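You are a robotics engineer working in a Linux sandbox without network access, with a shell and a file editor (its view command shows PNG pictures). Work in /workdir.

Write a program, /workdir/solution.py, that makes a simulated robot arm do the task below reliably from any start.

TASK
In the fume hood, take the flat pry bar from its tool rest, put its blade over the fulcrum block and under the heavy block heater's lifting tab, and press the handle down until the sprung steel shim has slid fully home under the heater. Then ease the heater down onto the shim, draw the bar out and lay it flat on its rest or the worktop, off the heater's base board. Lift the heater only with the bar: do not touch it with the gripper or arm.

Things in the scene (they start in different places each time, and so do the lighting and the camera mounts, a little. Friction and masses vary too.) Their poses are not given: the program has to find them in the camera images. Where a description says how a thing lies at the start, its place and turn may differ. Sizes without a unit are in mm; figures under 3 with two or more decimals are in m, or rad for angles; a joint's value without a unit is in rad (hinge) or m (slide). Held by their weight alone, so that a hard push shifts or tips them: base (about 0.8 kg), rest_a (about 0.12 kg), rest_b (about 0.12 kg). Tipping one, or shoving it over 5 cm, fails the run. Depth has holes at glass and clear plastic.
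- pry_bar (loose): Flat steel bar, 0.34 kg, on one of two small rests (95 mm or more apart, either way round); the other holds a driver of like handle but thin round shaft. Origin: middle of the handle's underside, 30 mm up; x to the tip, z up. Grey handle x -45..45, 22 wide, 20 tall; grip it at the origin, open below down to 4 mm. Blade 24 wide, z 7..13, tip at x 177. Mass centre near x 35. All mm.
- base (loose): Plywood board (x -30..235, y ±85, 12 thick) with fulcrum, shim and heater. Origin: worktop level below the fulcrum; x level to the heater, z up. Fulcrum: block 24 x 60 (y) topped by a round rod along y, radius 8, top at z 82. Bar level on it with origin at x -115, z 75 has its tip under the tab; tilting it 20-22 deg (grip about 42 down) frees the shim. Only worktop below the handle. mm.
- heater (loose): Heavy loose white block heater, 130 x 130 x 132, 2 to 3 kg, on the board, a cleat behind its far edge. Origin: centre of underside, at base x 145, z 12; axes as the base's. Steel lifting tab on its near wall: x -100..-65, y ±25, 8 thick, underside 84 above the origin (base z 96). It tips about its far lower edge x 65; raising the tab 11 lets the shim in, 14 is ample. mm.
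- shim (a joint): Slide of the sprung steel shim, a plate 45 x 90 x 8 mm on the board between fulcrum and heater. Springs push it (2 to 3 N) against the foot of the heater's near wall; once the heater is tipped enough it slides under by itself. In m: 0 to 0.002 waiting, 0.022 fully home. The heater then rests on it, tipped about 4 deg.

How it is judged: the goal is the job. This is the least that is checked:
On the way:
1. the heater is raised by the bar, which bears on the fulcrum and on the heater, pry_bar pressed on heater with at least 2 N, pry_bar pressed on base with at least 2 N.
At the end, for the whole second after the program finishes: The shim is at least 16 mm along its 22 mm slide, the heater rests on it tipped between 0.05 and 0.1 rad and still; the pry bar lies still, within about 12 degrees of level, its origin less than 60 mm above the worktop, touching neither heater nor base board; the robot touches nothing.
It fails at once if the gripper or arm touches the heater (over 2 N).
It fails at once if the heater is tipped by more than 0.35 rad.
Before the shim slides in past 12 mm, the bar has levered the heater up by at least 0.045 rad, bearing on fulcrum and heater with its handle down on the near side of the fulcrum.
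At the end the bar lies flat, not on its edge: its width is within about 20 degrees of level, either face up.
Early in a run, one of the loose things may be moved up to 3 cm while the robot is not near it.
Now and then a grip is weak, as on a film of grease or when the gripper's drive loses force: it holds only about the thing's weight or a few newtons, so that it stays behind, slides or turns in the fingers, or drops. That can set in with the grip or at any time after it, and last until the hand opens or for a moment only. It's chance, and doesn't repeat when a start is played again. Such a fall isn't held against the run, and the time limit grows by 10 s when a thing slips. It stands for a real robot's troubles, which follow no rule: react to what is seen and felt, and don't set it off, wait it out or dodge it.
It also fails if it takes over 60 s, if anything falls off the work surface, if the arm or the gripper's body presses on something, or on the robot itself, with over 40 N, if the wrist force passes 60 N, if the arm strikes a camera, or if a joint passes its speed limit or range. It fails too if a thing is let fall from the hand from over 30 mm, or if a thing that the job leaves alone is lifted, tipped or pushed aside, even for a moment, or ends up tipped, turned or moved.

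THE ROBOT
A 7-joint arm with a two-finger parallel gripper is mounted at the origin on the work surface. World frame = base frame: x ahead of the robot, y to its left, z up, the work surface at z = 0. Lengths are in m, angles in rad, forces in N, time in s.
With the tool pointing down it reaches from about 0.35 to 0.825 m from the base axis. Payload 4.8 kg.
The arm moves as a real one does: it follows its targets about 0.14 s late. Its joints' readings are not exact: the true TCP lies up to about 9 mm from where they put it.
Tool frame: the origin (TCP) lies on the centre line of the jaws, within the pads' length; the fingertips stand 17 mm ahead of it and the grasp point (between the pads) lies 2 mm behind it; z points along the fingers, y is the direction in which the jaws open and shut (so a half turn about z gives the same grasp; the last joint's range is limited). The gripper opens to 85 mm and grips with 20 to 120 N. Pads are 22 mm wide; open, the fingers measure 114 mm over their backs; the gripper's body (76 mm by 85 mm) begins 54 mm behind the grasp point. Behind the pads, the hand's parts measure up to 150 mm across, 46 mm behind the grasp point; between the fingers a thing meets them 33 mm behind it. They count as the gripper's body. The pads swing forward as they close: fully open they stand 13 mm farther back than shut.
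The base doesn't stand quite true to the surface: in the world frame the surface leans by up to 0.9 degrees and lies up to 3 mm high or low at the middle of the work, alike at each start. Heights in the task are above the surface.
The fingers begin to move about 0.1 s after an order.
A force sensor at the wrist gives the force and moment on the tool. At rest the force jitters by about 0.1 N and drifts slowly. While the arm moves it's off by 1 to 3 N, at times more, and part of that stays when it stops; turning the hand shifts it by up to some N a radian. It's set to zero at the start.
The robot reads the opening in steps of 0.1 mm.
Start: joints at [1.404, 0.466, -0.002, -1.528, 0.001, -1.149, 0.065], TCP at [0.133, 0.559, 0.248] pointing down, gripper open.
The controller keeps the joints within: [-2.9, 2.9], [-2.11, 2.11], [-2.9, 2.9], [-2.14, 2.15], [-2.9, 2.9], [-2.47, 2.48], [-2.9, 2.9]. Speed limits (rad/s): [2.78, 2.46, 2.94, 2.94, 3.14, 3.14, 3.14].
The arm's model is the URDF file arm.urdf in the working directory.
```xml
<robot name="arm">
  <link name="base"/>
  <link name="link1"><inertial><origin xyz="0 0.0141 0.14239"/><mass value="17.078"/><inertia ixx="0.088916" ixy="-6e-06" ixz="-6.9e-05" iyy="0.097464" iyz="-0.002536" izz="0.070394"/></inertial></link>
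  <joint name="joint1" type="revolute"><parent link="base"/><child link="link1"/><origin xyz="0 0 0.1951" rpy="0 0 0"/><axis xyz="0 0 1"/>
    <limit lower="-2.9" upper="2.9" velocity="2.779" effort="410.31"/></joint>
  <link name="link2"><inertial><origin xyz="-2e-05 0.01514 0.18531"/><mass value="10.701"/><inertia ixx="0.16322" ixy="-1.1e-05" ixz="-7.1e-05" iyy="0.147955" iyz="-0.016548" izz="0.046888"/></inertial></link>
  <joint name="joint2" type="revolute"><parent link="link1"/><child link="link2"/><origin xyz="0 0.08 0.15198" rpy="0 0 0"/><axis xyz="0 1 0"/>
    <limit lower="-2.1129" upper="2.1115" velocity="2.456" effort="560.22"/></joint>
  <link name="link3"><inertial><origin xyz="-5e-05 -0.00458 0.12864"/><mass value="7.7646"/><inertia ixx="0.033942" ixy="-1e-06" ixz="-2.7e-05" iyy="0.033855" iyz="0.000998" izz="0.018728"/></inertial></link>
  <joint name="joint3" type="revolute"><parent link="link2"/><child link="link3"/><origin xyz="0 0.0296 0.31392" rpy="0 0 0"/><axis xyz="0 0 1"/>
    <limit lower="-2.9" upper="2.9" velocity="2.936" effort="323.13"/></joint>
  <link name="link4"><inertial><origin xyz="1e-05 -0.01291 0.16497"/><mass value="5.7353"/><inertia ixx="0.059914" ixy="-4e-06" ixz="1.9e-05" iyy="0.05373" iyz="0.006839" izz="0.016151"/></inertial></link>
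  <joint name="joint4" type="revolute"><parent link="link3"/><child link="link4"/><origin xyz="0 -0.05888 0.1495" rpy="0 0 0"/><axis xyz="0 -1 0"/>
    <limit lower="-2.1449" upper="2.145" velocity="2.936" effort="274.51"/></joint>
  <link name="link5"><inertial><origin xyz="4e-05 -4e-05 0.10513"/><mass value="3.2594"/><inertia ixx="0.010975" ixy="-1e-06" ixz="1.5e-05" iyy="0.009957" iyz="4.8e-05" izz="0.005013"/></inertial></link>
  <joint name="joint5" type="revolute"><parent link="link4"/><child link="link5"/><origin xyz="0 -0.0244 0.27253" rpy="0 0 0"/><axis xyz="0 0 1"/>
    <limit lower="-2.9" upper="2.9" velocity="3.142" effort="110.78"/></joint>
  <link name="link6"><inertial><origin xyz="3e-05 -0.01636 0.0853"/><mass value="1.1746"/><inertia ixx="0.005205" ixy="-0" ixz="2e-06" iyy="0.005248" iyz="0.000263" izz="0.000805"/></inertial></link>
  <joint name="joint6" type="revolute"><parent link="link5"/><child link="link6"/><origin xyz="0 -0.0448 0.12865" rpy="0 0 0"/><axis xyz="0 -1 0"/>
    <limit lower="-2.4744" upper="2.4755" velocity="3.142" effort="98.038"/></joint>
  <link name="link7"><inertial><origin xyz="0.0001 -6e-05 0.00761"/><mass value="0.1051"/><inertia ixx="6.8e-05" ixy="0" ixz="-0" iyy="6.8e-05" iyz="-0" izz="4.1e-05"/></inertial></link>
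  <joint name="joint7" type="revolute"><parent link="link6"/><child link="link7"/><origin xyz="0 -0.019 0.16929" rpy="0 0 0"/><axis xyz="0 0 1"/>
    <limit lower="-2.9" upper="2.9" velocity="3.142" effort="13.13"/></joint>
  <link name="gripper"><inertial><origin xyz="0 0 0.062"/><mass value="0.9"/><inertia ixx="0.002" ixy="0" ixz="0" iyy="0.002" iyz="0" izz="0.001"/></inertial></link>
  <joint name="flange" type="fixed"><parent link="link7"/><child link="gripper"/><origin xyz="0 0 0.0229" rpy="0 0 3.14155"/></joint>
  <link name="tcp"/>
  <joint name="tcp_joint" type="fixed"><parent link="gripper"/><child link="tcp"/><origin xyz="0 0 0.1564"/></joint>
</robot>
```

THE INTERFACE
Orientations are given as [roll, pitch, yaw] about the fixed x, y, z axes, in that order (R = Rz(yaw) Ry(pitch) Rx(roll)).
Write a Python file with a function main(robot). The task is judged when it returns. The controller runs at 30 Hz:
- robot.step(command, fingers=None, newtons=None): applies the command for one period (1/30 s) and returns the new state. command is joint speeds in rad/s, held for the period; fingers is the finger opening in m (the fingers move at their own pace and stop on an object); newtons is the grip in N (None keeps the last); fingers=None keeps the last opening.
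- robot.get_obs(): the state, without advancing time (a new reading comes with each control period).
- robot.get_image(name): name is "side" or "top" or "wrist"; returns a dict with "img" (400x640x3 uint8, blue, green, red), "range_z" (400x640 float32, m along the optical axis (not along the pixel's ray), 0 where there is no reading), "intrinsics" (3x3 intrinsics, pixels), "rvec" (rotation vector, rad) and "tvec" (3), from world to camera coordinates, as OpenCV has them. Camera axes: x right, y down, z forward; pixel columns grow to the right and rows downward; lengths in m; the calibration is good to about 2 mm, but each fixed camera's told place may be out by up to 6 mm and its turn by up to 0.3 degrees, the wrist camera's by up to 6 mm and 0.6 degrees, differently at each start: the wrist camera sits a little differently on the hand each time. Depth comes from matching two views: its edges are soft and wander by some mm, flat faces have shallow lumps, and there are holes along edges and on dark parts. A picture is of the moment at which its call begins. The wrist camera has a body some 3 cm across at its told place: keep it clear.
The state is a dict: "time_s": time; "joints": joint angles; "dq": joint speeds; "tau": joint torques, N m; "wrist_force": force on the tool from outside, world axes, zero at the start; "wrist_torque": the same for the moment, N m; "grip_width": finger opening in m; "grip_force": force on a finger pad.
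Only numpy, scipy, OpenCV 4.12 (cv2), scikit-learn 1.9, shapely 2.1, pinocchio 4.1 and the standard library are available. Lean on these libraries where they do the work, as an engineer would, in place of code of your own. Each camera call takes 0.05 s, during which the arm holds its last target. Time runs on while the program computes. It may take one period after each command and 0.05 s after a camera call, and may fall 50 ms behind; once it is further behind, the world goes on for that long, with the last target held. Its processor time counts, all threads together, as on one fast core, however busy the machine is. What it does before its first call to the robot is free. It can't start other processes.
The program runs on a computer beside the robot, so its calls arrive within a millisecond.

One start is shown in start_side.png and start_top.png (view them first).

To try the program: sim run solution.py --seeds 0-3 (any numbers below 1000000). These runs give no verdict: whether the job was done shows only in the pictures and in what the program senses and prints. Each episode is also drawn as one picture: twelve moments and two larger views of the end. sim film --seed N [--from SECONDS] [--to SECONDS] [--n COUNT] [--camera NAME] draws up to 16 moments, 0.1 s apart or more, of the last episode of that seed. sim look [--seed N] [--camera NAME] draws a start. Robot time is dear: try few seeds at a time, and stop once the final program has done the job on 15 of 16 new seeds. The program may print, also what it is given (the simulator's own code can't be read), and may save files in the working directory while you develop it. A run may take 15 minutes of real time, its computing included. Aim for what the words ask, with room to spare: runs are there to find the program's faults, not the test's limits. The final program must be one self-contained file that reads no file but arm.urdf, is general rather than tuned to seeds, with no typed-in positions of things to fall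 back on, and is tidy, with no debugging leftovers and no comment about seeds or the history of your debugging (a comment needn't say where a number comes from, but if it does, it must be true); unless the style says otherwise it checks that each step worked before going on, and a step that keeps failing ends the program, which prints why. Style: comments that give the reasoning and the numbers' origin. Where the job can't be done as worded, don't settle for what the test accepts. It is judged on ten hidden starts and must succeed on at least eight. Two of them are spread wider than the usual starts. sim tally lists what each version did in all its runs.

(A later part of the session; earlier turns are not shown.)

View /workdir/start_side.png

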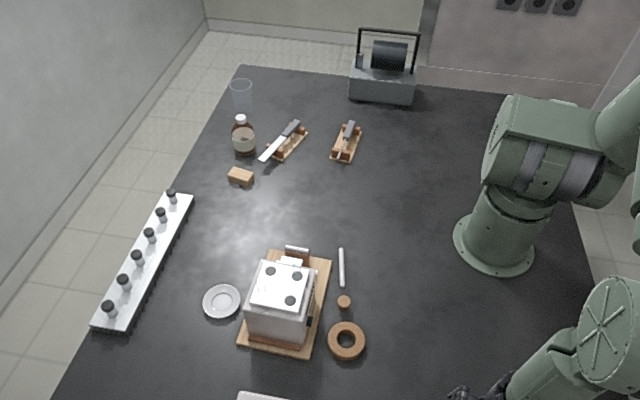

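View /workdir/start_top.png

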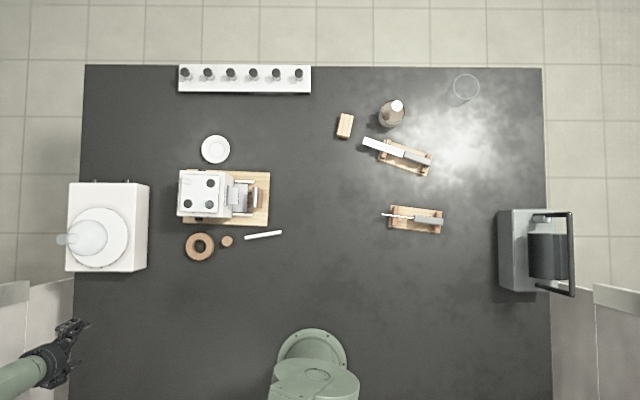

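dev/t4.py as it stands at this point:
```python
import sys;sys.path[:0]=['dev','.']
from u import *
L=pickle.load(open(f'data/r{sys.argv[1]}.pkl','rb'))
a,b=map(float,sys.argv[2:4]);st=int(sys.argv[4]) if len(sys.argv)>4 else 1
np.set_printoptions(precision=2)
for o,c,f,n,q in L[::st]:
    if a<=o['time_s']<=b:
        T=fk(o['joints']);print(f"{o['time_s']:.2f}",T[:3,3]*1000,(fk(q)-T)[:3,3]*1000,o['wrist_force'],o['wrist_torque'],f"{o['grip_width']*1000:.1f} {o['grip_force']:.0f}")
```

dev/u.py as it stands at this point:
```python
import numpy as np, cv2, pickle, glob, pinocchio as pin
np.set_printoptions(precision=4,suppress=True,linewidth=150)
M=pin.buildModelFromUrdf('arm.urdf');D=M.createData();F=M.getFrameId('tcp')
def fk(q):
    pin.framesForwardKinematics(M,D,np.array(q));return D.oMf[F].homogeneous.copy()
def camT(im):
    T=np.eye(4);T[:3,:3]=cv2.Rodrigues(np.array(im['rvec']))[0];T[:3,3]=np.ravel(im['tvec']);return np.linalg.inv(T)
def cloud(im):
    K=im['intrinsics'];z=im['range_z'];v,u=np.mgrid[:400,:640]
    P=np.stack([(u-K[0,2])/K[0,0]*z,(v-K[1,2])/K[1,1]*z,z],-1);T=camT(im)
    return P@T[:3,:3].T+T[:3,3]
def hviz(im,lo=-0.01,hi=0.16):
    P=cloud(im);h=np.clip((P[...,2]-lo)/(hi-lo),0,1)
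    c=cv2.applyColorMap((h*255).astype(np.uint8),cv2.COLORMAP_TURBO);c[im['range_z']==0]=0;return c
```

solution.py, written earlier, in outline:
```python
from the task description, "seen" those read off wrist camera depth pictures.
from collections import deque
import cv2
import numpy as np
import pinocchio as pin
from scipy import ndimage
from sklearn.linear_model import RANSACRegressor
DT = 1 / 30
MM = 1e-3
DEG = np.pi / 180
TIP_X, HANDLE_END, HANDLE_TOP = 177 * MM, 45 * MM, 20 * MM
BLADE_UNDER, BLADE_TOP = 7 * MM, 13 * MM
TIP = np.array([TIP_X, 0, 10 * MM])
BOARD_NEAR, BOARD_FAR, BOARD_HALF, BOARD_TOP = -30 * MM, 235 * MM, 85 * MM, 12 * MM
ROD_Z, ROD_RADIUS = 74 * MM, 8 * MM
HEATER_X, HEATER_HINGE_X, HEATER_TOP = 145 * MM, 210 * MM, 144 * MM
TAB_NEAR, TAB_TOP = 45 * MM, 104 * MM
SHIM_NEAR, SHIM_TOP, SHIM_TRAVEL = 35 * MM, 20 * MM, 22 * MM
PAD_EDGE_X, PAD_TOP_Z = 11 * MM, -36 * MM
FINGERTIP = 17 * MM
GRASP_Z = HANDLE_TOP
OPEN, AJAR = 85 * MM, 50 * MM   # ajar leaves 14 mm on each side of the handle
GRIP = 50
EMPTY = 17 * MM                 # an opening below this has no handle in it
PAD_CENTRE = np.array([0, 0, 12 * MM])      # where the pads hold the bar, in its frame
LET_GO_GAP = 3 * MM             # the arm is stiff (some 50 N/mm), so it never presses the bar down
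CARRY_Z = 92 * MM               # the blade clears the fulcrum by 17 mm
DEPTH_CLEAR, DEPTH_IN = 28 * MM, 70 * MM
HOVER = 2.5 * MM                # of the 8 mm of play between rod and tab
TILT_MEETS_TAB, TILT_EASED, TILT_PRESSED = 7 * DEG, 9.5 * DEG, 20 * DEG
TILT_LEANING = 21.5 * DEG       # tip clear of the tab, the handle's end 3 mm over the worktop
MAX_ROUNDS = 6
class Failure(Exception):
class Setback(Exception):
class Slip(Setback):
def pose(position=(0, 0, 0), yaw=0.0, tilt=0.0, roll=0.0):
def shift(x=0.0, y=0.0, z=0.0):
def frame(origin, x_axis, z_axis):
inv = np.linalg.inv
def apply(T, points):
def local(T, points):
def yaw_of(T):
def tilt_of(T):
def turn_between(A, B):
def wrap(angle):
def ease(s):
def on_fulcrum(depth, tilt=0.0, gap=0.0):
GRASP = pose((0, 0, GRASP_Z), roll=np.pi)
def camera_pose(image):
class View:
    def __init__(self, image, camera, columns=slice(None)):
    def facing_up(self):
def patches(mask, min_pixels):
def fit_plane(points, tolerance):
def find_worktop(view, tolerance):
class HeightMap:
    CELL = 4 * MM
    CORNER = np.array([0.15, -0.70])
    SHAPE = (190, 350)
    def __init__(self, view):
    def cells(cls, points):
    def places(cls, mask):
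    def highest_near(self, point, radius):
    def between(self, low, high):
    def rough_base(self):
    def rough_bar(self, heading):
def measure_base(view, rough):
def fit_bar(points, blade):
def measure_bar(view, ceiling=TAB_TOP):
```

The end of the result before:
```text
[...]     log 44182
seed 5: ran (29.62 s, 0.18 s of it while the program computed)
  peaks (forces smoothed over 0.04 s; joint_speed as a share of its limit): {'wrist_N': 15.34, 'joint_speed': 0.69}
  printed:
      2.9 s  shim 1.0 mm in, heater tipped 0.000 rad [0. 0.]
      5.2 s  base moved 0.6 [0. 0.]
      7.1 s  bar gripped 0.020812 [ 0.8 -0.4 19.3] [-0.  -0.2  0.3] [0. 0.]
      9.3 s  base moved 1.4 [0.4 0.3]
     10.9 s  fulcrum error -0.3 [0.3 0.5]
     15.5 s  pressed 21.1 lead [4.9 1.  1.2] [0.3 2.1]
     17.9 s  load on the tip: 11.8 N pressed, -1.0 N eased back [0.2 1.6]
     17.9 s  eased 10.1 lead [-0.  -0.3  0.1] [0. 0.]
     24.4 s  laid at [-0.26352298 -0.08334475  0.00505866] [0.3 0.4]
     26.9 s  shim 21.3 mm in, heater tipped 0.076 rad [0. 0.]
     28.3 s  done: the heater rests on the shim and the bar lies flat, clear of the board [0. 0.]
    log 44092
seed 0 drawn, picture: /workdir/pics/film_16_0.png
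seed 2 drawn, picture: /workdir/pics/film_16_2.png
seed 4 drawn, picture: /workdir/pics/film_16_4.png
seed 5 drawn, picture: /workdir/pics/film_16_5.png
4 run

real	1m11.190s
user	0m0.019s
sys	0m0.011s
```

```bash
cd /workdir; cat > dev/fault.py <<'E'
import sys,pickle,numpy as np
sys.path.insert(0,'/workdir')
import solution as S
class P:
    """loosens the fingers `delay` s after Job.<phase> is entered, until the hand opens or for `dur` s"""
    def __init__(s,r,delay,width,dur):
        s.r=r;s.log=[];s.o=r.get_obs();s.q=np.array(s.o['joints']);s.t0=None;s.delay,s.width,s.dur=delay,width,dur;s.state=0
    def get_obs(s): return s.r.get_obs()
    def step(s,c,f=None,n=None):
        t=s.o['time_s']
        if s.state==0 and s.t0 is not None and t>=s.t0+s.delay: s.state=1;s.t1=t;f=s.width;print(f'{t:5.1f} ** FAULT')
        elif s.state==1:
            if f is not None and f>.03: s.state=2
            elif t>s.t1+s.dur: s.state=2;f=0.
        o=s.r.step(c,f,n);s.o=o;s.q=s.q+np.array(c)/30;s.log.append((dict(o),np.array(c),f,n,s.q))
        if s.state==1 or (s.state==2 and t<s.t1+s.dur+.4 and s.dur<5):
            o=dict(o);o['grip_force']=50.
            if s.width>.0225 and t>s.t1+.4: o['grip_width']=0.001
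        return o
    def get_image(s,n): return s.r.get_image(n)
def run(robot,name,phase,delay,width,dur=99):
    p=P(robot,delay,width,dur);orig=getattr(S.Job,phase)
    def hook(self,*a,**k):
        if p.t0 is None: p.t0=p.o['time_s']
        return orig(self,*a,**k)
    setattr(S.Job,phase,hook)
    try: S.main(p)
    finally: pickle.dump(p.log,open(f'data/r{name}.pkl','wb'))
E
cat > dev/go.sh <<'E'
# name seed phase delay width dur
cat > dev/f_$1.py <<F
import sys;sys.path.insert(0,'/workdir/dev')
import fault
def main(robot): fault.run(robot,'$1','$3',$4,$5,${6:-99})
F
sim run dev/f_$1.py --seeds $2 > dev/out_$1.txt 2>&1
E
bash dev/go.sh A 6 lift 0 .0218 & bash dev/go.sh B 7 insert 0.9 .0218 & bash dev/go.sh C 8 insert 0.8 .024 & bash dev/go.sh E 9 pry 1.2 .0218 & wait; for n in A B C E; do echo == $n; grep -v "base moved\|lead\|fulcrum err" dev/out_$n.txt; done
```

```text
== A
seed 6: ran (40.97 s, 0.32 s of it while the program computed)
  peaks (forces smoothed over 0.04 s; joint_speed as a share of its limit): {'wrist_N': 9.95, 'joint_speed': 0.62}
  printed:
      3.0 s  shim 0.7 mm in, heater tipped 0.002 rad [0. 0.]
      7.5 s  bar gripped 0.020812 [ 0.2  0.  19.4] [ 0.3 -0.2 -0.2] [0. 0.]
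      7.5 ** FAULT
     19.5 s  load on the tip: 12.7 N pressed, 2.4 N eased back [1.  2.8]
     20.4 s  setback: the bar has slid 0 mm and turned 3 degrees in the fingers [0.4 3.2]
     26.0 s  shim 21.1 mm in, heater tipped 0.077 rad [0. 0.]
     29.8 s  bar gripped 0.020812 [ 0.2 -0.1 20.7] [ 0.1  0.1 -0.3] [0. 0.]
     35.8 s  laid at [-0.18025577  0.2037537   0.00055679] [0.3 0.3]
     38.2 s  shim 21.3 mm in, heater tipped 0.077 rad [0. 0.]
     39.6 s  done: the heater rests on the shim and the bar lies flat, clear of the board [0. 0.]
seed 6 drawn, picture: /workdir/pics/film_17_6.png
1 run
== B
seed 7: ran (45.25 s, 0.13 s of it while the program computed)
  peaks (forces smoothed over 0.04 s; joint_speed as a share of its limit): {'wrist_N': 18.03, 'joint_speed': 0.49}
  printed:
      2.8 s  shim 1.2 mm in, heater tipped -0.002 rad [0. 0.]
      7.2 s  bar gripped 0.020812 [-0.1  0.  20.4] [ 0.1  0.1 -0.1] [0. 0.]
      9.0 s  setback: the bar has slid 2 mm and turned 3 degrees in the fingers [2. 3.]
      9.3 ** FAULT
     18.2 s  shim 0.7 mm in, heater tipped -0.002 rad [0. 0.]
     22.7 s  bar gripped 0.020812 [-0.1 -0.1 20.7] [ 0.   0.1 -0.2] [0. 0.]
     34.4 s  load on the tip: 9.4 N pressed, -0.4 N eased back [0.3 1.1]
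     39.9 s  laid at [-0.31300223  0.108859    0.00188741] [0.4 0.5]
     42.5 s  shim 20.6 mm in, heater tipped 0.073 rad [0. 0.]
     43.9 s  done: the heater rests on the shim and the bar lies flat, clear of the board [0. 0.]
seed 7 drawn, picture: /workdir/pics/film_18_7.png
1 run
== C
seed 8: ran (38.93 s, 0.79 s of it while the program computed)
  peaks (forces smoothed over 0.04 s; joint_speed as a share of its limit): {'wrist_N': 8.38, 'joint_speed': 0.77}
  printed:
      2.8 s  shim 1.0 mm in, heater tipped 0.000 rad [0. 0.]
      7.6 s  bar gripped 0.020812 [ 0.2  0.2 19.6] [ 0.2 -0.1 -0. ] [0. 0.]
      8.2 s  setback: the bar has slid 5 mm and turned 0 degrees in the fingers [5.1 0.5]
     12.7 s  shim 1.0 mm in, heater tipped 0.001 rad [0. 0.]
     17.5 s  bar gripped 0.020812 [ 0.3  0.1 19.2] [-0.1 -0.1  0.1] [0. 0.]
     19.4 ** FAULT
     19.7 s  setback: the bar is no longer where it was held [0.2 0.3]
     22.5 s  shim 0.6 mm in, heater tipped 0.000 rad [0. 0.]
    giving up: the wrist camera finds no pry bar lying on a face
seed 8 drawn, picture: /workdir/pics/film_19_8.png
1 run
== E
seed 9: ran (31.45 s, 0.47 s of it while the program computed)
  peaks (forces smoothed over 0.04 s; joint_speed as a share of its limit): {'wrist_N': 13.17, 'joint_speed': 0.64}
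  printed:
      3.1 s  shim 0.3 mm in, heater tipped 0.001 rad [0. 0.]
      7.9 s  bar gripped 0.020812 [ 0.8  0.  19.4] [-0.  -0.2 -0. ] [0. 0.]
     15.4 ** FAULT
     20.1 s  load on the tip: 10.6 N pressed, 0.3 N eased back [0.6 2.2]
     26.0 s  laid at [-0.33494377  0.03197718  0.00654728] [0.3 0.3]
     28.6 s  shim 21.0 mm in, heater tipped 0.076 rad [0. 0.]
     30.1 s  done: the heater rests on the shim and the bar lies flat, clear of the board [0. 0.]
seed 9 drawn, picture: /workdir/pics/film_20_9.png
1 run
```

```bash
cd /workdir; python dev/t4.py B 8.3 16.5 4; python dev/t4.py C 7.4 10.4 2; python dev/t4.py A 7.4 8.2 3; sim film --seed 7 --from 8.5 --to 17 --n 16 --camera wrist
```

View /workdir/pics/film_19_8.png

```text
8.37 [ 600.55 -293.31   98.97] [-0.25  0.7   8.3 ] [ 0.54 -0.2  -4.53] [-0.07 -0.03 -0.01] 20.6 51
8.50 [ 603.96 -294.15  113.69] [-3.67  1.72 -5.44] [-0.08  0.11 -2.07] [-0.07 -0.04  0.  ] 20.6 51
8.68 [ 603.33 -293.44  113.95] [-4.    5.37 -5.65] [-0.55 -0.13 -3.63] [-0.09  0.    0.  ] 20.6 51
8.87 [ 600.72 -285.74  110.25] [-4.45 11.56 -1.81] [ 0.61  0.25 -3.38] [-0.05 -0.05 -0.  ] 20.6 51
9.00 [ 594.52 -274.22  104.79] [-3.85 25.66  3.9 ] [ 0.33 -0.32 -4.25] [-0.18 -0.03  0.01] 20.6 51
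9.18 [ 588.41 -247.26  106.78] [  4.83 -22.02  -2.53] [-0.07  4.92 -3.45] [ 0.41  0.02 -0.01] 20.6 51
9.32 [ 594.23 -263.56  109.63] [-0.99 -5.72 -5.38] [ 0.65 -1.47 -2.4 ] [-0.2  -0.09  0.  ] 20.6 51
9.55 [ 592.64 -270.94  102.46] [0.58 1.68 0.07] [-0.54  0.45 -3.46] [-0.06  0.    0.  ] 20.6 51
9.68 [ 593.3  -269.97  102.18] [ -0.22   0.81 -10.94] [-0.39  0.22 -2.88] [-0.07 -0.03  0.01] 21.8 6
9.82 [ 598.47 -270.19   97.45] [ -5.56   1.14 -19.31] [ 0.82 -0.57 -2.19] [-0.08 -0.12 -0.01] 21.8 6
9.95 [ 595.5  -268.63   82.11] [-2.64 -0.38 -7.59] [ 0.28 -0.32 -3.23] [-0.04 -0.04 -0.  ] 21.8 6
10.08 [ 591.52 -268.06   71.73] [ 1.33 -0.94  1.72] [-0.59  0.39 -4.6 ] [-0.03  0.01  0.01] 21.8 6
10.22 [ 592.18 -268.93   70.93] [ 0.65 -0.06  1.46] [-0.89  0.96 -2.09] [0.18 0.04 0.02] 21.8 6
10.35 [ 592.74 -269.12   70.45] [0.08 0.14 0.87] [-0.32  0.42 -1.84] [ 0.13 -0.03  0.01] 21.8 6
10.48 [ 592.6  -268.99   70.29] [ 0.21  0.02 -0.04] [-0.63  0.73 -1.83] [0.18 0.05 0.01] 21.8 6
10.62 [ 593.16 -269.15   70.59] [-0.37  0.18 -1.41] [-0.45  0.7  -1.9 ] [0.13 0.02 0.02] 21.8 6
10.75 [ 593.47 -269.27   70.18] [-0.69  0.32 -2.06] [-0.78  0.42 -1.6 ] [0.15 0.06 0.03] 21.8 6
10.88 [ 593.64 -269.34   69.58] [-0.88  0.4  -2.52] [-0.68  0.49 -1.38] [0.15 0.05 0.03] 21.8 6
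11.02 [ 593.83 -269.38   68.99] [-1.08  0.45 -3.  ] [-0.22  0.89 -1.5 ] [0.15 0.05 0.02] 21.8 6
11.15 [ 594.04 -269.42   68.42] [-1.3  0.5 -3.5] [-0.54  0.57 -1.43] [0.14 0.06 0.03] 21.8 6
11.28 [ 594.24 -269.47   67.86] [-1.52  0.55 -4.  ] [-0.45  0.35 -1.47] [0.14 0.06 0.03] 21.8 6
11.42 [ 594.34 -269.52   66.97] [-1.63  0.61 -4.18] [ 0.03 -0.16 -1.46] [ 0.1  -0.02  0.01] 21.8 6
11.55 [ 593.91 -269.34   64.75] [-1.21  0.45 -3.03] [ 0.06 -0.29 -1.24] [ 0.11 -0.07 -0.01] 21.8 6
11.68 [ 593.3  -269.15   62.41] [-0.62  0.26 -1.76] [ 0.14 -0.01 -1.13] [ 0.11 -0.06 -0.01] 21.8 6
11.82 [ 593.11 -269.12   61.03] [-0.44  0.25 -1.44] [-0.1  -0.05 -1.38] [ 0.09 -0.03 -0.  ] 21.8 6
11.95 [ 593.21 -269.18   60.27] [-0.56  0.32 -1.75] [-0.28  0.09 -1.42] [0.08 0.02 0.02] 21.8 6
12.08 [ 593.29 -269.19   59.41] [-0.65  0.33 -1.96] [-0.15 -0.14 -1.43] [ 0.07 -0.01  0.02] 21.8 6
12.22 [ 593.29 -269.16   58.27] [-0.66  0.32 -1.88] [ 0.49 -0.13 -1.28] [ 0.07 -0.04  0.  ] 21.8 6
12.35 [ 593.21 -269.12   57.05] [-0.6   0.28 -1.73] [ 0.02 -0.23 -1.3 ] [ 0.07 -0.04 -0.  ] 21.8 6
12.48 [ 593.17 -269.11   55.94] [-0.57  0.29 -1.68] [-0.45 -0.12 -1.31] [ 0.05 -0.03 -0.  ] 21.8 6
12.62 [ 593.16 -269.11   54.91] [-0.57  0.29 -1.72] [-0.04  0.13 -1.41] [ 0.07 -0.03 -0.  ] 21.8 6
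12.75 [ 593.17 -269.11   53.9 ] [-0.6   0.3  -1.78] [ 0.03  0.33 -1.08] [ 0.07 -0.02 -0.  ] 21.8 6
12.88 [ 593.16 -269.08   52.81] [-0.6   0.28 -1.76] [-0.16  0.34 -0.92] [ 0.05 -0.03 -0.01] 21.8 6
13.02 [ 593.14 -269.08   51.73] [-0.59  0.29 -1.74] [ 0.03  0.07 -1.23] [ 0.05 -0.03 -0.01] 21.8 6
13.15 [ 593.12 -269.07   50.65] [-0.59  0.29 -1.73] [-0.34  0.06 -1.  ] [ 0.04 -0.02  0.  ] 21.8 6
13.28 [ 593.12 -269.07   49.6 ] [-0.6   0.3  -1.74] [ 0.12 -0.27 -0.91] [ 0.03 -0.03 -0.  ] 21.8 6
13.42 [ 593.1  -269.07   48.54] [-0.59  0.31 -1.75] [-0.22 -0.43 -0.89] [ 0.01 -0.02 -0.  ] 21.8 6
13.55 [ 593.11 -269.07   47.49] [-0.61  0.32 -1.77] [-0.13 -0.56 -0.87] [ 0.   -0.03 -0.  ] 21.8 6
13.68 [ 593.09 -269.05   46.41] [-0.61  0.31 -1.76] [-0.22 -0.61 -0.85] [-0.   -0.03  0.01] 21.8 6
13.82 [ 593.07 -269.04   45.34] [-0.6   0.31 -1.75] [-0.02 -0.59 -0.53] [-0.02 -0.03 -0.  ] 21.8 6
13.95 [ 593.05 -269.03   44.26] [-0.6   0.31 -1.74] [-0.41 -0.59 -1.05] [-0.02 -0.03  0.01] 21.8 6
14.08 [ 593.03 -269.02   43.19] [-0.59  0.31 -1.73] [-0.03 -0.45 -1.1 ] [-0.03 -0.03 -0.  ] 21.8 6
14.22 [ 593.03 -269.     42.13] [-0.6   0.3  -1.74] [-0.73 -0.8  -0.75] [-0.06 -0.01  0.01] 21.8 6
14.35 [ 593.01 -268.99   41.06] [-0.6   0.3  -1.73] [-0.26 -1.05 -0.9 ] [-0.05 -0.01  0.02] 21.8 6
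14.48 [ 592.99 -268.99   40.  ] [-0.59  0.31 -1.74] [-0.55 -0.82 -1.05] [-0.05  0.01  0.01] 21.8 6
14.62 [ 592.97 -268.96   38.93] [-0.59  0.28 -1.74] [-0.52 -0.6  -1.42] [-0.03  0.01  0.02] 21.8 6
14.75 [ 592.95 -268.92   37.84] [-0.58  0.25 -1.72] [-0.62 -0.38 -1.2 ] [0.01 0.03 0.01] 21.8 6
14.88 [ 592.94 -268.87   36.77] [-0.58  0.22 -1.71] [-0.44 -0.38 -0.85] [0.05 0.03 0.03] 21.8 6
15.02 [ 592.95 -268.86   35.7 ] [-0.6   0.21 -1.7 ] [-0.32 -0.32 -1.06] [0.07 0.02 0.01] 21.8 6
15.15 [ 592.96 -268.88   34.65] [-0.62  0.24 -1.73] [-0.12  0.23 -1.03] [0.1  0.01 0.01] 21.8 6
15.28 [ 592.96 -268.89   33.6 ] [-0.64  0.27 -1.74] [-0.07 -0.22 -0.8 ] [ 0.09 -0.   -0.  ] 21.8 6
15.42 [ 592.98 -269.03   32.74] [-0.    0.08  0.13] [-1.28  2.03 12.68] [ 0.43  0.25 -0.01] 21.8 8
15.55 [ 593.03 -269.1    32.63] [-0.05  0.15  0.23] [-2.04  2.6  15.59] [ 0.53  0.4  -0.04] 21.8 8
15.68 [ 593.04 -269.01   32.48] [-0.07  0.06  0.38] [-0.32  0.01  0.15] [ 0.02 -0.01 -0.  ] 40.1 0
15.82 [ 593.03 -269.02   32.48] [-0.06  0.07  0.39] [-0.39  0.04 -0.  ] [ 0.01 -0.02  0.  ] 50.0 0
15.95 [ 593.04 -269.02   32.48] [-0.04  0.07  3.19] [-0.33  0.01  0.17] [ 0.02 -0.02 -0.  ] 50.0 0
16.08 [ 592.91 -269.11   33.52] [ 0.26  0.16 25.12] [ 0.31 -0.6  -0.53] [-0.01 -0.07  0.  ] 50.0 0
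16.22 [ 585.98 -266.33   49.64] [ 7.53 -2.62 51.79] [-0.87 -0.07 -2.79] [ 0.02  0.   -0.  ] 50.0 0
16.35 [ 585.74 -265.6    90.57] [ 8.1  -3.36 53.65] [-1.19 -0.65 -3.24] [-0.   -0.01  0.  ] 50.0 0
16.48 [ 591.3  -267.44  139.5 ] [ 2.72 -1.51 27.7 ] [ 0.71 -0.7   2.48] [ 0.02 -0.02 -0.  ] 50.0 0
7.42 [ 555.15 -415.14   44.61] [-0.    0.18  0.41] [-6.67  3.48  2.76] [0.32 0.65 0.09] 21.8 7
7.48 [ 555.46 -415.31   45.28] [-0.3   0.35 -0.26] [-0.05  0.48 -2.45] [-0.12  0.01 -0.02] 20.8 50
7.55 [ 555.63 -415.38   45.7 ] [-0.48  0.43 -0.68] [ 0.02  0.19 -2.6 ] [-0.09  0.03 -0.  ] 20.8 50
7.62 [ 555.68 -415.41   45.85] [-0.52  0.46 -0.83] [-0.09  0.37 -2.83] [-0.08  0.04 -0.  ] 20.8 50
7.73 [ 555.7  -415.41   45.86] [-0.53  0.44  0.08] [-0.1   0.48 -2.09] [-0.   -0.01 -0.03] 20.8 49
7.80 [ 555.78 -415.32   45.86] [-0.55  0.31  3.92] [-0.25  0.55 -1.96] [-0.01  0.04 -0.  ] 21.2 34
7.87 [ 556.05 -415.52   46.58] [-0.74  0.46  7.93] [-0.15  1.03 -2.23] [0.05 0.02 0.02] 21.3 29
7.98 [ 556.43 -416.08   51.5 ] [-1.08  1.    5.38] [ 0.1   0.78 -3.34] [-0.09  0.06  0.  ] 20.4 54
8.05 [ 556.29 -416.02   55.23] [-0.93  0.94  1.79] [-0.14  0.55 -3.24] [-0.06  0.06 -0.  ] 20.4 54
8.12 [ 556.51 -416.32   58.22] [-1.15  1.23 -1.2 ] [-0.75  0.52 -2.71] [-0.09  0.03 -0.01] 20.4 54
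8.23 [ 556.69 -416.12   59.91] [-0.03 -0.23 -0.73] [-0.09  0.2  -3.23] [-0.08  0.02 -0.01] 20.4 54
8.30 [ 556.65 -416.04   59.87] [ 0.01 -0.31 -0.69] [ 0.16  0.53 -3.71] [-0.06  0.03 -0.  ] 20.4 54
8.37 [ 556.59 -416.12   59.82] [ 0.08 -0.23 -0.64] [-0.08  0.48 -3.8 ] [-0.06  0.03 -0.  ] 20.4 54
8.43 [ 556.59 -416.13   59.74] [ 0.08 -0.22 -0.55] [ 0.04  0.52 -3.56] [-0.07  0.03 -0.  ] 20.4 54
8.60 [ 556.6  -416.11   59.7 ] [ 0.06 -0.23 -0.78] [-0.08  0.4  -3.38] [-0.07  0.03 -0.01] 20.4 54
8.67 [ 556.55 -416.16   59.7 ] [ 0.1  -0.18 -1.31] [-0.12  0.4  -3.54] [-0.07  0.05 -0.01] 20.4 54
8.73 [ 556.59 -416.12   59.54] [ 0.06 -0.21 -1.69] [-0.14  0.65 -3.42] [-0.08  0.04 -0.01] 20.4 54
8.80 [ 556.78 -416.     59.16] [-0.13 -0.32 -1.84] [-0.58  1.15 -3.38] [-0.03  0.08 -0.01] 20.4 54
8.87 [ 557.23 -416.27   58.45] [-0.58 -0.05 -1.67] [ 0.34  0.93 -3.47] [-0.08  0.01 -0.01] 20.4 54
8.93 [ 556.96 -416.2    57.53] [-0.32 -0.11 -1.28] [ 0.16  0.73 -3.81] [-0.07  0.03 -0.01] 20.4 54
9.00 [ 556.6  -416.18   56.66] [ 0.03 -0.12 -0.94] [ 0.26  0.38 -3.3 ] [-0.07  0.04  0.  ] 20.4 54
9.07 [ 556.48 -416.25   56.04] [ 0.15 -0.05 -0.85] [ 0.29  0.37 -3.35] [-0.06  0.04  0.  ] 20.4 54
9.13 [ 556.62 -416.37   55.74] [ 0.    0.08 -1.09] [ 0.53  0.05 -3.45] [-0.07  0.03 -0.  ] 20.4 54
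9.20 [ 556.87 -416.49   55.6 ] [-0.25  0.21 -1.48] [ 0.06  0.29 -3.45] [-0.07  0.04  0.  ] 20.4 54
9.27 [ 557.08 -416.57   55.42] [-0.46  0.3  -1.83] [-0.08  0.58 -3.39] [-0.06  0.03 -0.  ] 20.4 54
9.33 [ 557.18 -416.62   55.08] [-0.57  0.35 -2.03] [-0.14  0.56 -3.4 ] [-0.06  0.04 -0.  ] 20.4 54
9.40 [ 557.21 -416.62   54.6 ] [-0.6   0.36 -2.08] [ 0.26  0.5  -3.31] [-0.06  0.04 -0.02] 20.4 54
9.47 [ 557.18 -416.6    53.99] [-0.58  0.34 -2.  ] [-0.38  0.68 -3.68] [-0.06  0.04 -0.01] 20.4 54
9.53 [ 557.12 -416.58   53.36] [-0.53  0.33 -1.9 ] [-0.57  0.98 -3.55] [-0.06  0.03 -0.01] 20.4 54
9.60 [ 557.08 -416.57   52.73] [-0.49  0.33 -1.81] [-0.05  0.9  -3.45] [-0.06  0.03 -0.01] 20.4 54
9.67 [ 557.06 -416.56   52.12] [0.02 0.   0.31] [-0.23  0.47 -3.4 ] [-0.06  0.04 -0.01] 20.4 54
9.73 [ 556.97 -416.48   51.67] [ 0.11 -0.08  0.76] [-0.14  0.51 -3.5 ] [-0.07  0.04 -0.01] 20.4 54
9.80 [ 557.04 -416.52   51.91] [ 0.04 -0.03  0.53] [-0.03  0.4  -3.12] [-0.06  0.05  0.  ] 20.4 54
9.87 [ 557.35 -416.75   52.65] [-0.27  0.19 -0.22] [-0.25  0.59  0.14] [ 0.01  0.   -0.01] 28.8 0
9.93 [ 557.59 -416.99   53.43] [-0.51  0.43 -1.  ] [0.02 0.81 0.21] [ 0.02 -0.01 -0.01] 38.7 0
10.00 [ 557.75 -417.08   53.87] [-0.67  0.53 -1.44] [-0.11  0.46  0.08] [ 0.01 -0.   -0.02] 48.5 0
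10.07 [ 557.76 -417.09   53.92] [-0.68  0.54 -1.49] [-0.37  0.65 -0.11] [ 0.01  0.   -0.01] 50.0 0
10.13 [ 557.76 -417.1    53.93] [-0.69  0.54 -1.38] [-0.29  0.57 -0.19] [ 0.   -0.01 -0.02] 50.0 0
10.20 [ 557.76 -417.1    53.93] [-0.68  0.53  1.24] [-0.24  0.42 -0.1 ] [ 0. -0. -0.] 50.0 0
10.27 [ 557.81 -417.12   53.98] [-0.74  0.52  9.19] [-0.21  0.8  -0.34] [ 0.01  0.01 -0.01] 50.0 0
10.33 [ 557.96 -417.54   55.42] [-0.9   0.9  21.68] [ 0.93 -0.2  -1.32] [-0.04 -0.07 -0.01] 50.0 0
10.40 [ 555.41 -415.87   60.54] [ 1.63 -0.84 35.14] [-0.01  1.56 -1.06] [ 0.01 -0.01 -0.01] 50.0 0
7.40 [ 513.81 -295.86   45.44] [-0.03  0.25  0.44] [-0.69  0.18 -2.37] [-0.01  0.01 -0.  ] 20.8 49
7.50 [ 514.05 -295.92   45.89] [-0.27  0.32 -0.01] [-0.57 -0.14 -3.34] [-0.1  -0.01 -0.01] 20.8 49
7.65 [ 514.25 -295.99   46.31] [-0.44  0.37  0.49] [-0.45  0.05 -2.54] [-0.01 -0.    0.01] 20.8 49
7.75 [ 514.58 -295.98   46.79] [-0.62  0.31  6.33] [-0.19  0.24 -3.65] [-0.07 -0.02 -0.01] 21.8 7
7.90 [ 514.79 -296.17   52.31] [-0.72  0.46  5.43] [-0.78 -0.1  -2.99] [-0.09  0.01 -0.02] 21.8 7
8.00 [ 514.81 -296.17   57.4 ] [-0.74  0.46  0.48] [-0.27 -0.12 -3.25] [-0.08 -0.01 -0.01] 21.8 7
8.15 [ 514.79 -296.55   60.25] [-0.71  0.84 -2.24] [-0.89 -0.1  -3.13] [-0.09  0.   -0.02] 21.8 7
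picture: /workdir/pics/part_2_7.png
```

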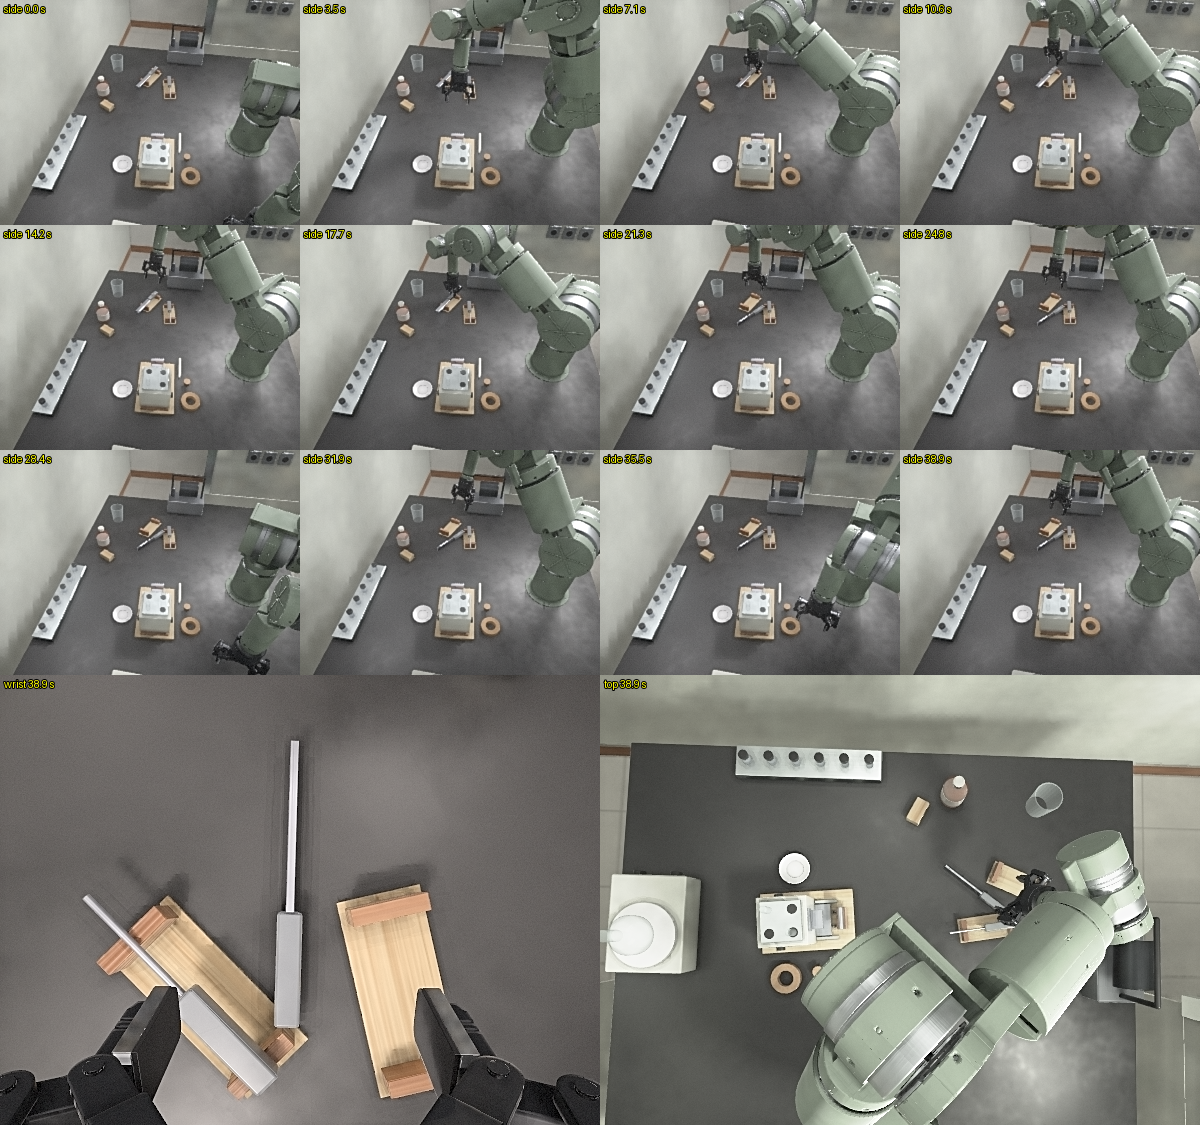

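View /workdir/pics/part_2_7.png

```bash
cd /workdir; cat > dev/t6.py <<'E'
import sys;sys.path[:0]=['dev','.']
from u import *
import solution as S
class R:
    def __init__(s): s.q=np.array([1.404,.466,0,-1.528,0,-1.149,.065]);s.m=np.zeros(7);s.v=0;s.n=0
    def get_obs(s): return dict(joints=s.q.copy())
    def step(s,c,f=None,n=None): s.q+=c/30;s.m=np.maximum(s.m,abs(s.q));s.v=max(s.v,max(abs(c)/M.velocityLimit));s.n+=1;return s.get_obs()
np.set_printoptions(precision=2)
for bar in [(.36,-.42),(.4,-.15),(.68,-.42),(.72,-.2)]:
  for yaw in (30,60,120,135,150):
    r=R();a=S.Arm(r)
    try:
        a.move(S.pose((.55,.1,.2),1.57,.33)@S.GRASP,.32,via=np.array([.28,.27,.4]))
        B=S.pose((*bar,.03),yaw*S.DEG)
        a.move(B@S.pose((0.02,0,.15),0,.33)@S.GRASP,.32);a.move(B@S.GRASP,.2)
        b=S.pose((.6,.1,0),(180-yaw)*S.DEG if yaw<150 else 1);a.move(b@S.on_fulcrum(.07)@S.GRASP,.2);a.move(b@S.on_fulcrum(.07,.42)@S.GRASP,.05)
        print(bar,yaw,r.m,round(r.v,2),r.n/30)
    except Exception as e: print(bar,yaw,e,r.q)
E
python dev/t6.py
```

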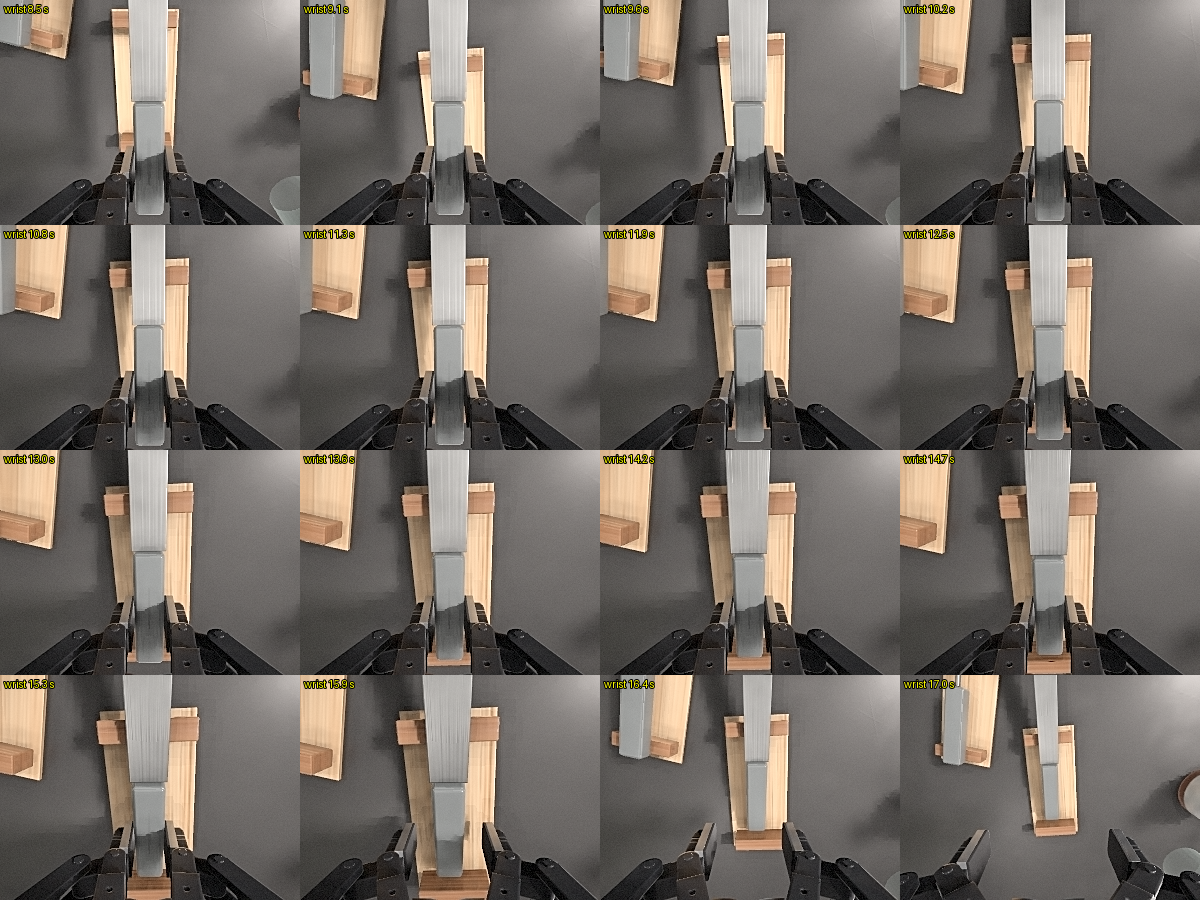

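```text
(0.36, -0.42) 30 [1.4  1.15 0.48 1.84 0.65 1.58 2.53] 0.66 9.233333333333333
(0.36, -0.42) 60 [1.4  0.99 0.4  1.84 0.52 1.31 2.28] 0.66 8.966666666666667
(0.36, -0.42) 120 [1.4  0.62 0.51 1.94 0.53 1.43 2.78] 0.66 8.733333333333333
(0.36, -0.42) 135 [1.45 0.6  0.96 2.01 0.84 1.48 2.8 ] 0.75 8.766666666666667
(0.36, -0.42) 150 [1.67 0.7  1.35 2.06 0.73 1.58 2.82] 0.75 8.733333333333333
(0.4, -0.15) 30 [1.4  1.15 0.59 1.94 0.68 1.58 2.54] 0.66 8.633333333333333
(0.4, -0.15) 60 [1.4  0.99 0.47 1.93 0.59 1.29 2.29] 0.66 7.233333333333333
(0.4, -0.15) 120 [1.4  0.82 0.55 2.   0.85 1.25 2.67] 0.66 7.066666666666666
(0.4, -0.15) 135 [1.4  0.82 0.6  2.05 1.02 1.27 2.78] 0.66 7.733333333333333
(0.4, -0.15) 150 a pose is out of the arm's reach [-0.29  0.51  0.02 -2.1  -0.02 -0.51 -2.86]
(0.68, -0.42) 30 [1.4  1.24 0.35 1.84 0.56 1.58 2.55] 0.66 8.966666666666667
(0.68, -0.42) 60 [1.4  1.21 0.35 1.84 0.49 1.57 2.29] 0.66 8.5
(0.68, -0.42) 120 a pose is out of the arm's reach [-0.94  1.29  1.87 -0.53 -1.44 -2.19 -2.36]
(0.68, -0.42) 135 a pose is out of the arm's reach [-0.95  1.28  1.86 -0.62 -1.46 -2.22 -2.47]
(0.68, -0.42) 150 a pose is out of the arm's reach [-0.73  1.22  1.86 -0.44 -1.4  -2.05 -2.37]
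(0.72, -0.2) 30 [1.4  1.15 0.35 1.84 0.58 1.58 2.54] 0.66 8.633333333333333
(0.72, -0.2) 60 [1.4  1.11 0.35 1.84 0.5  1.3  2.29] 0.66 7.166666666666667
(0.72, -0.2) 120 [1.4  1.1  0.47 1.84 0.8  1.79 2.4 ] 0.66 7.2
(0.72, -0.2) 135 [1.4  1.16 0.53 1.94 0.98 1.91 2.62] 0.66 7.8
(0.72, -0.2) 150 [1.4  1.15 0.48 1.9  0.67 1.96 2.77] 0.66 8.033333333333333
```

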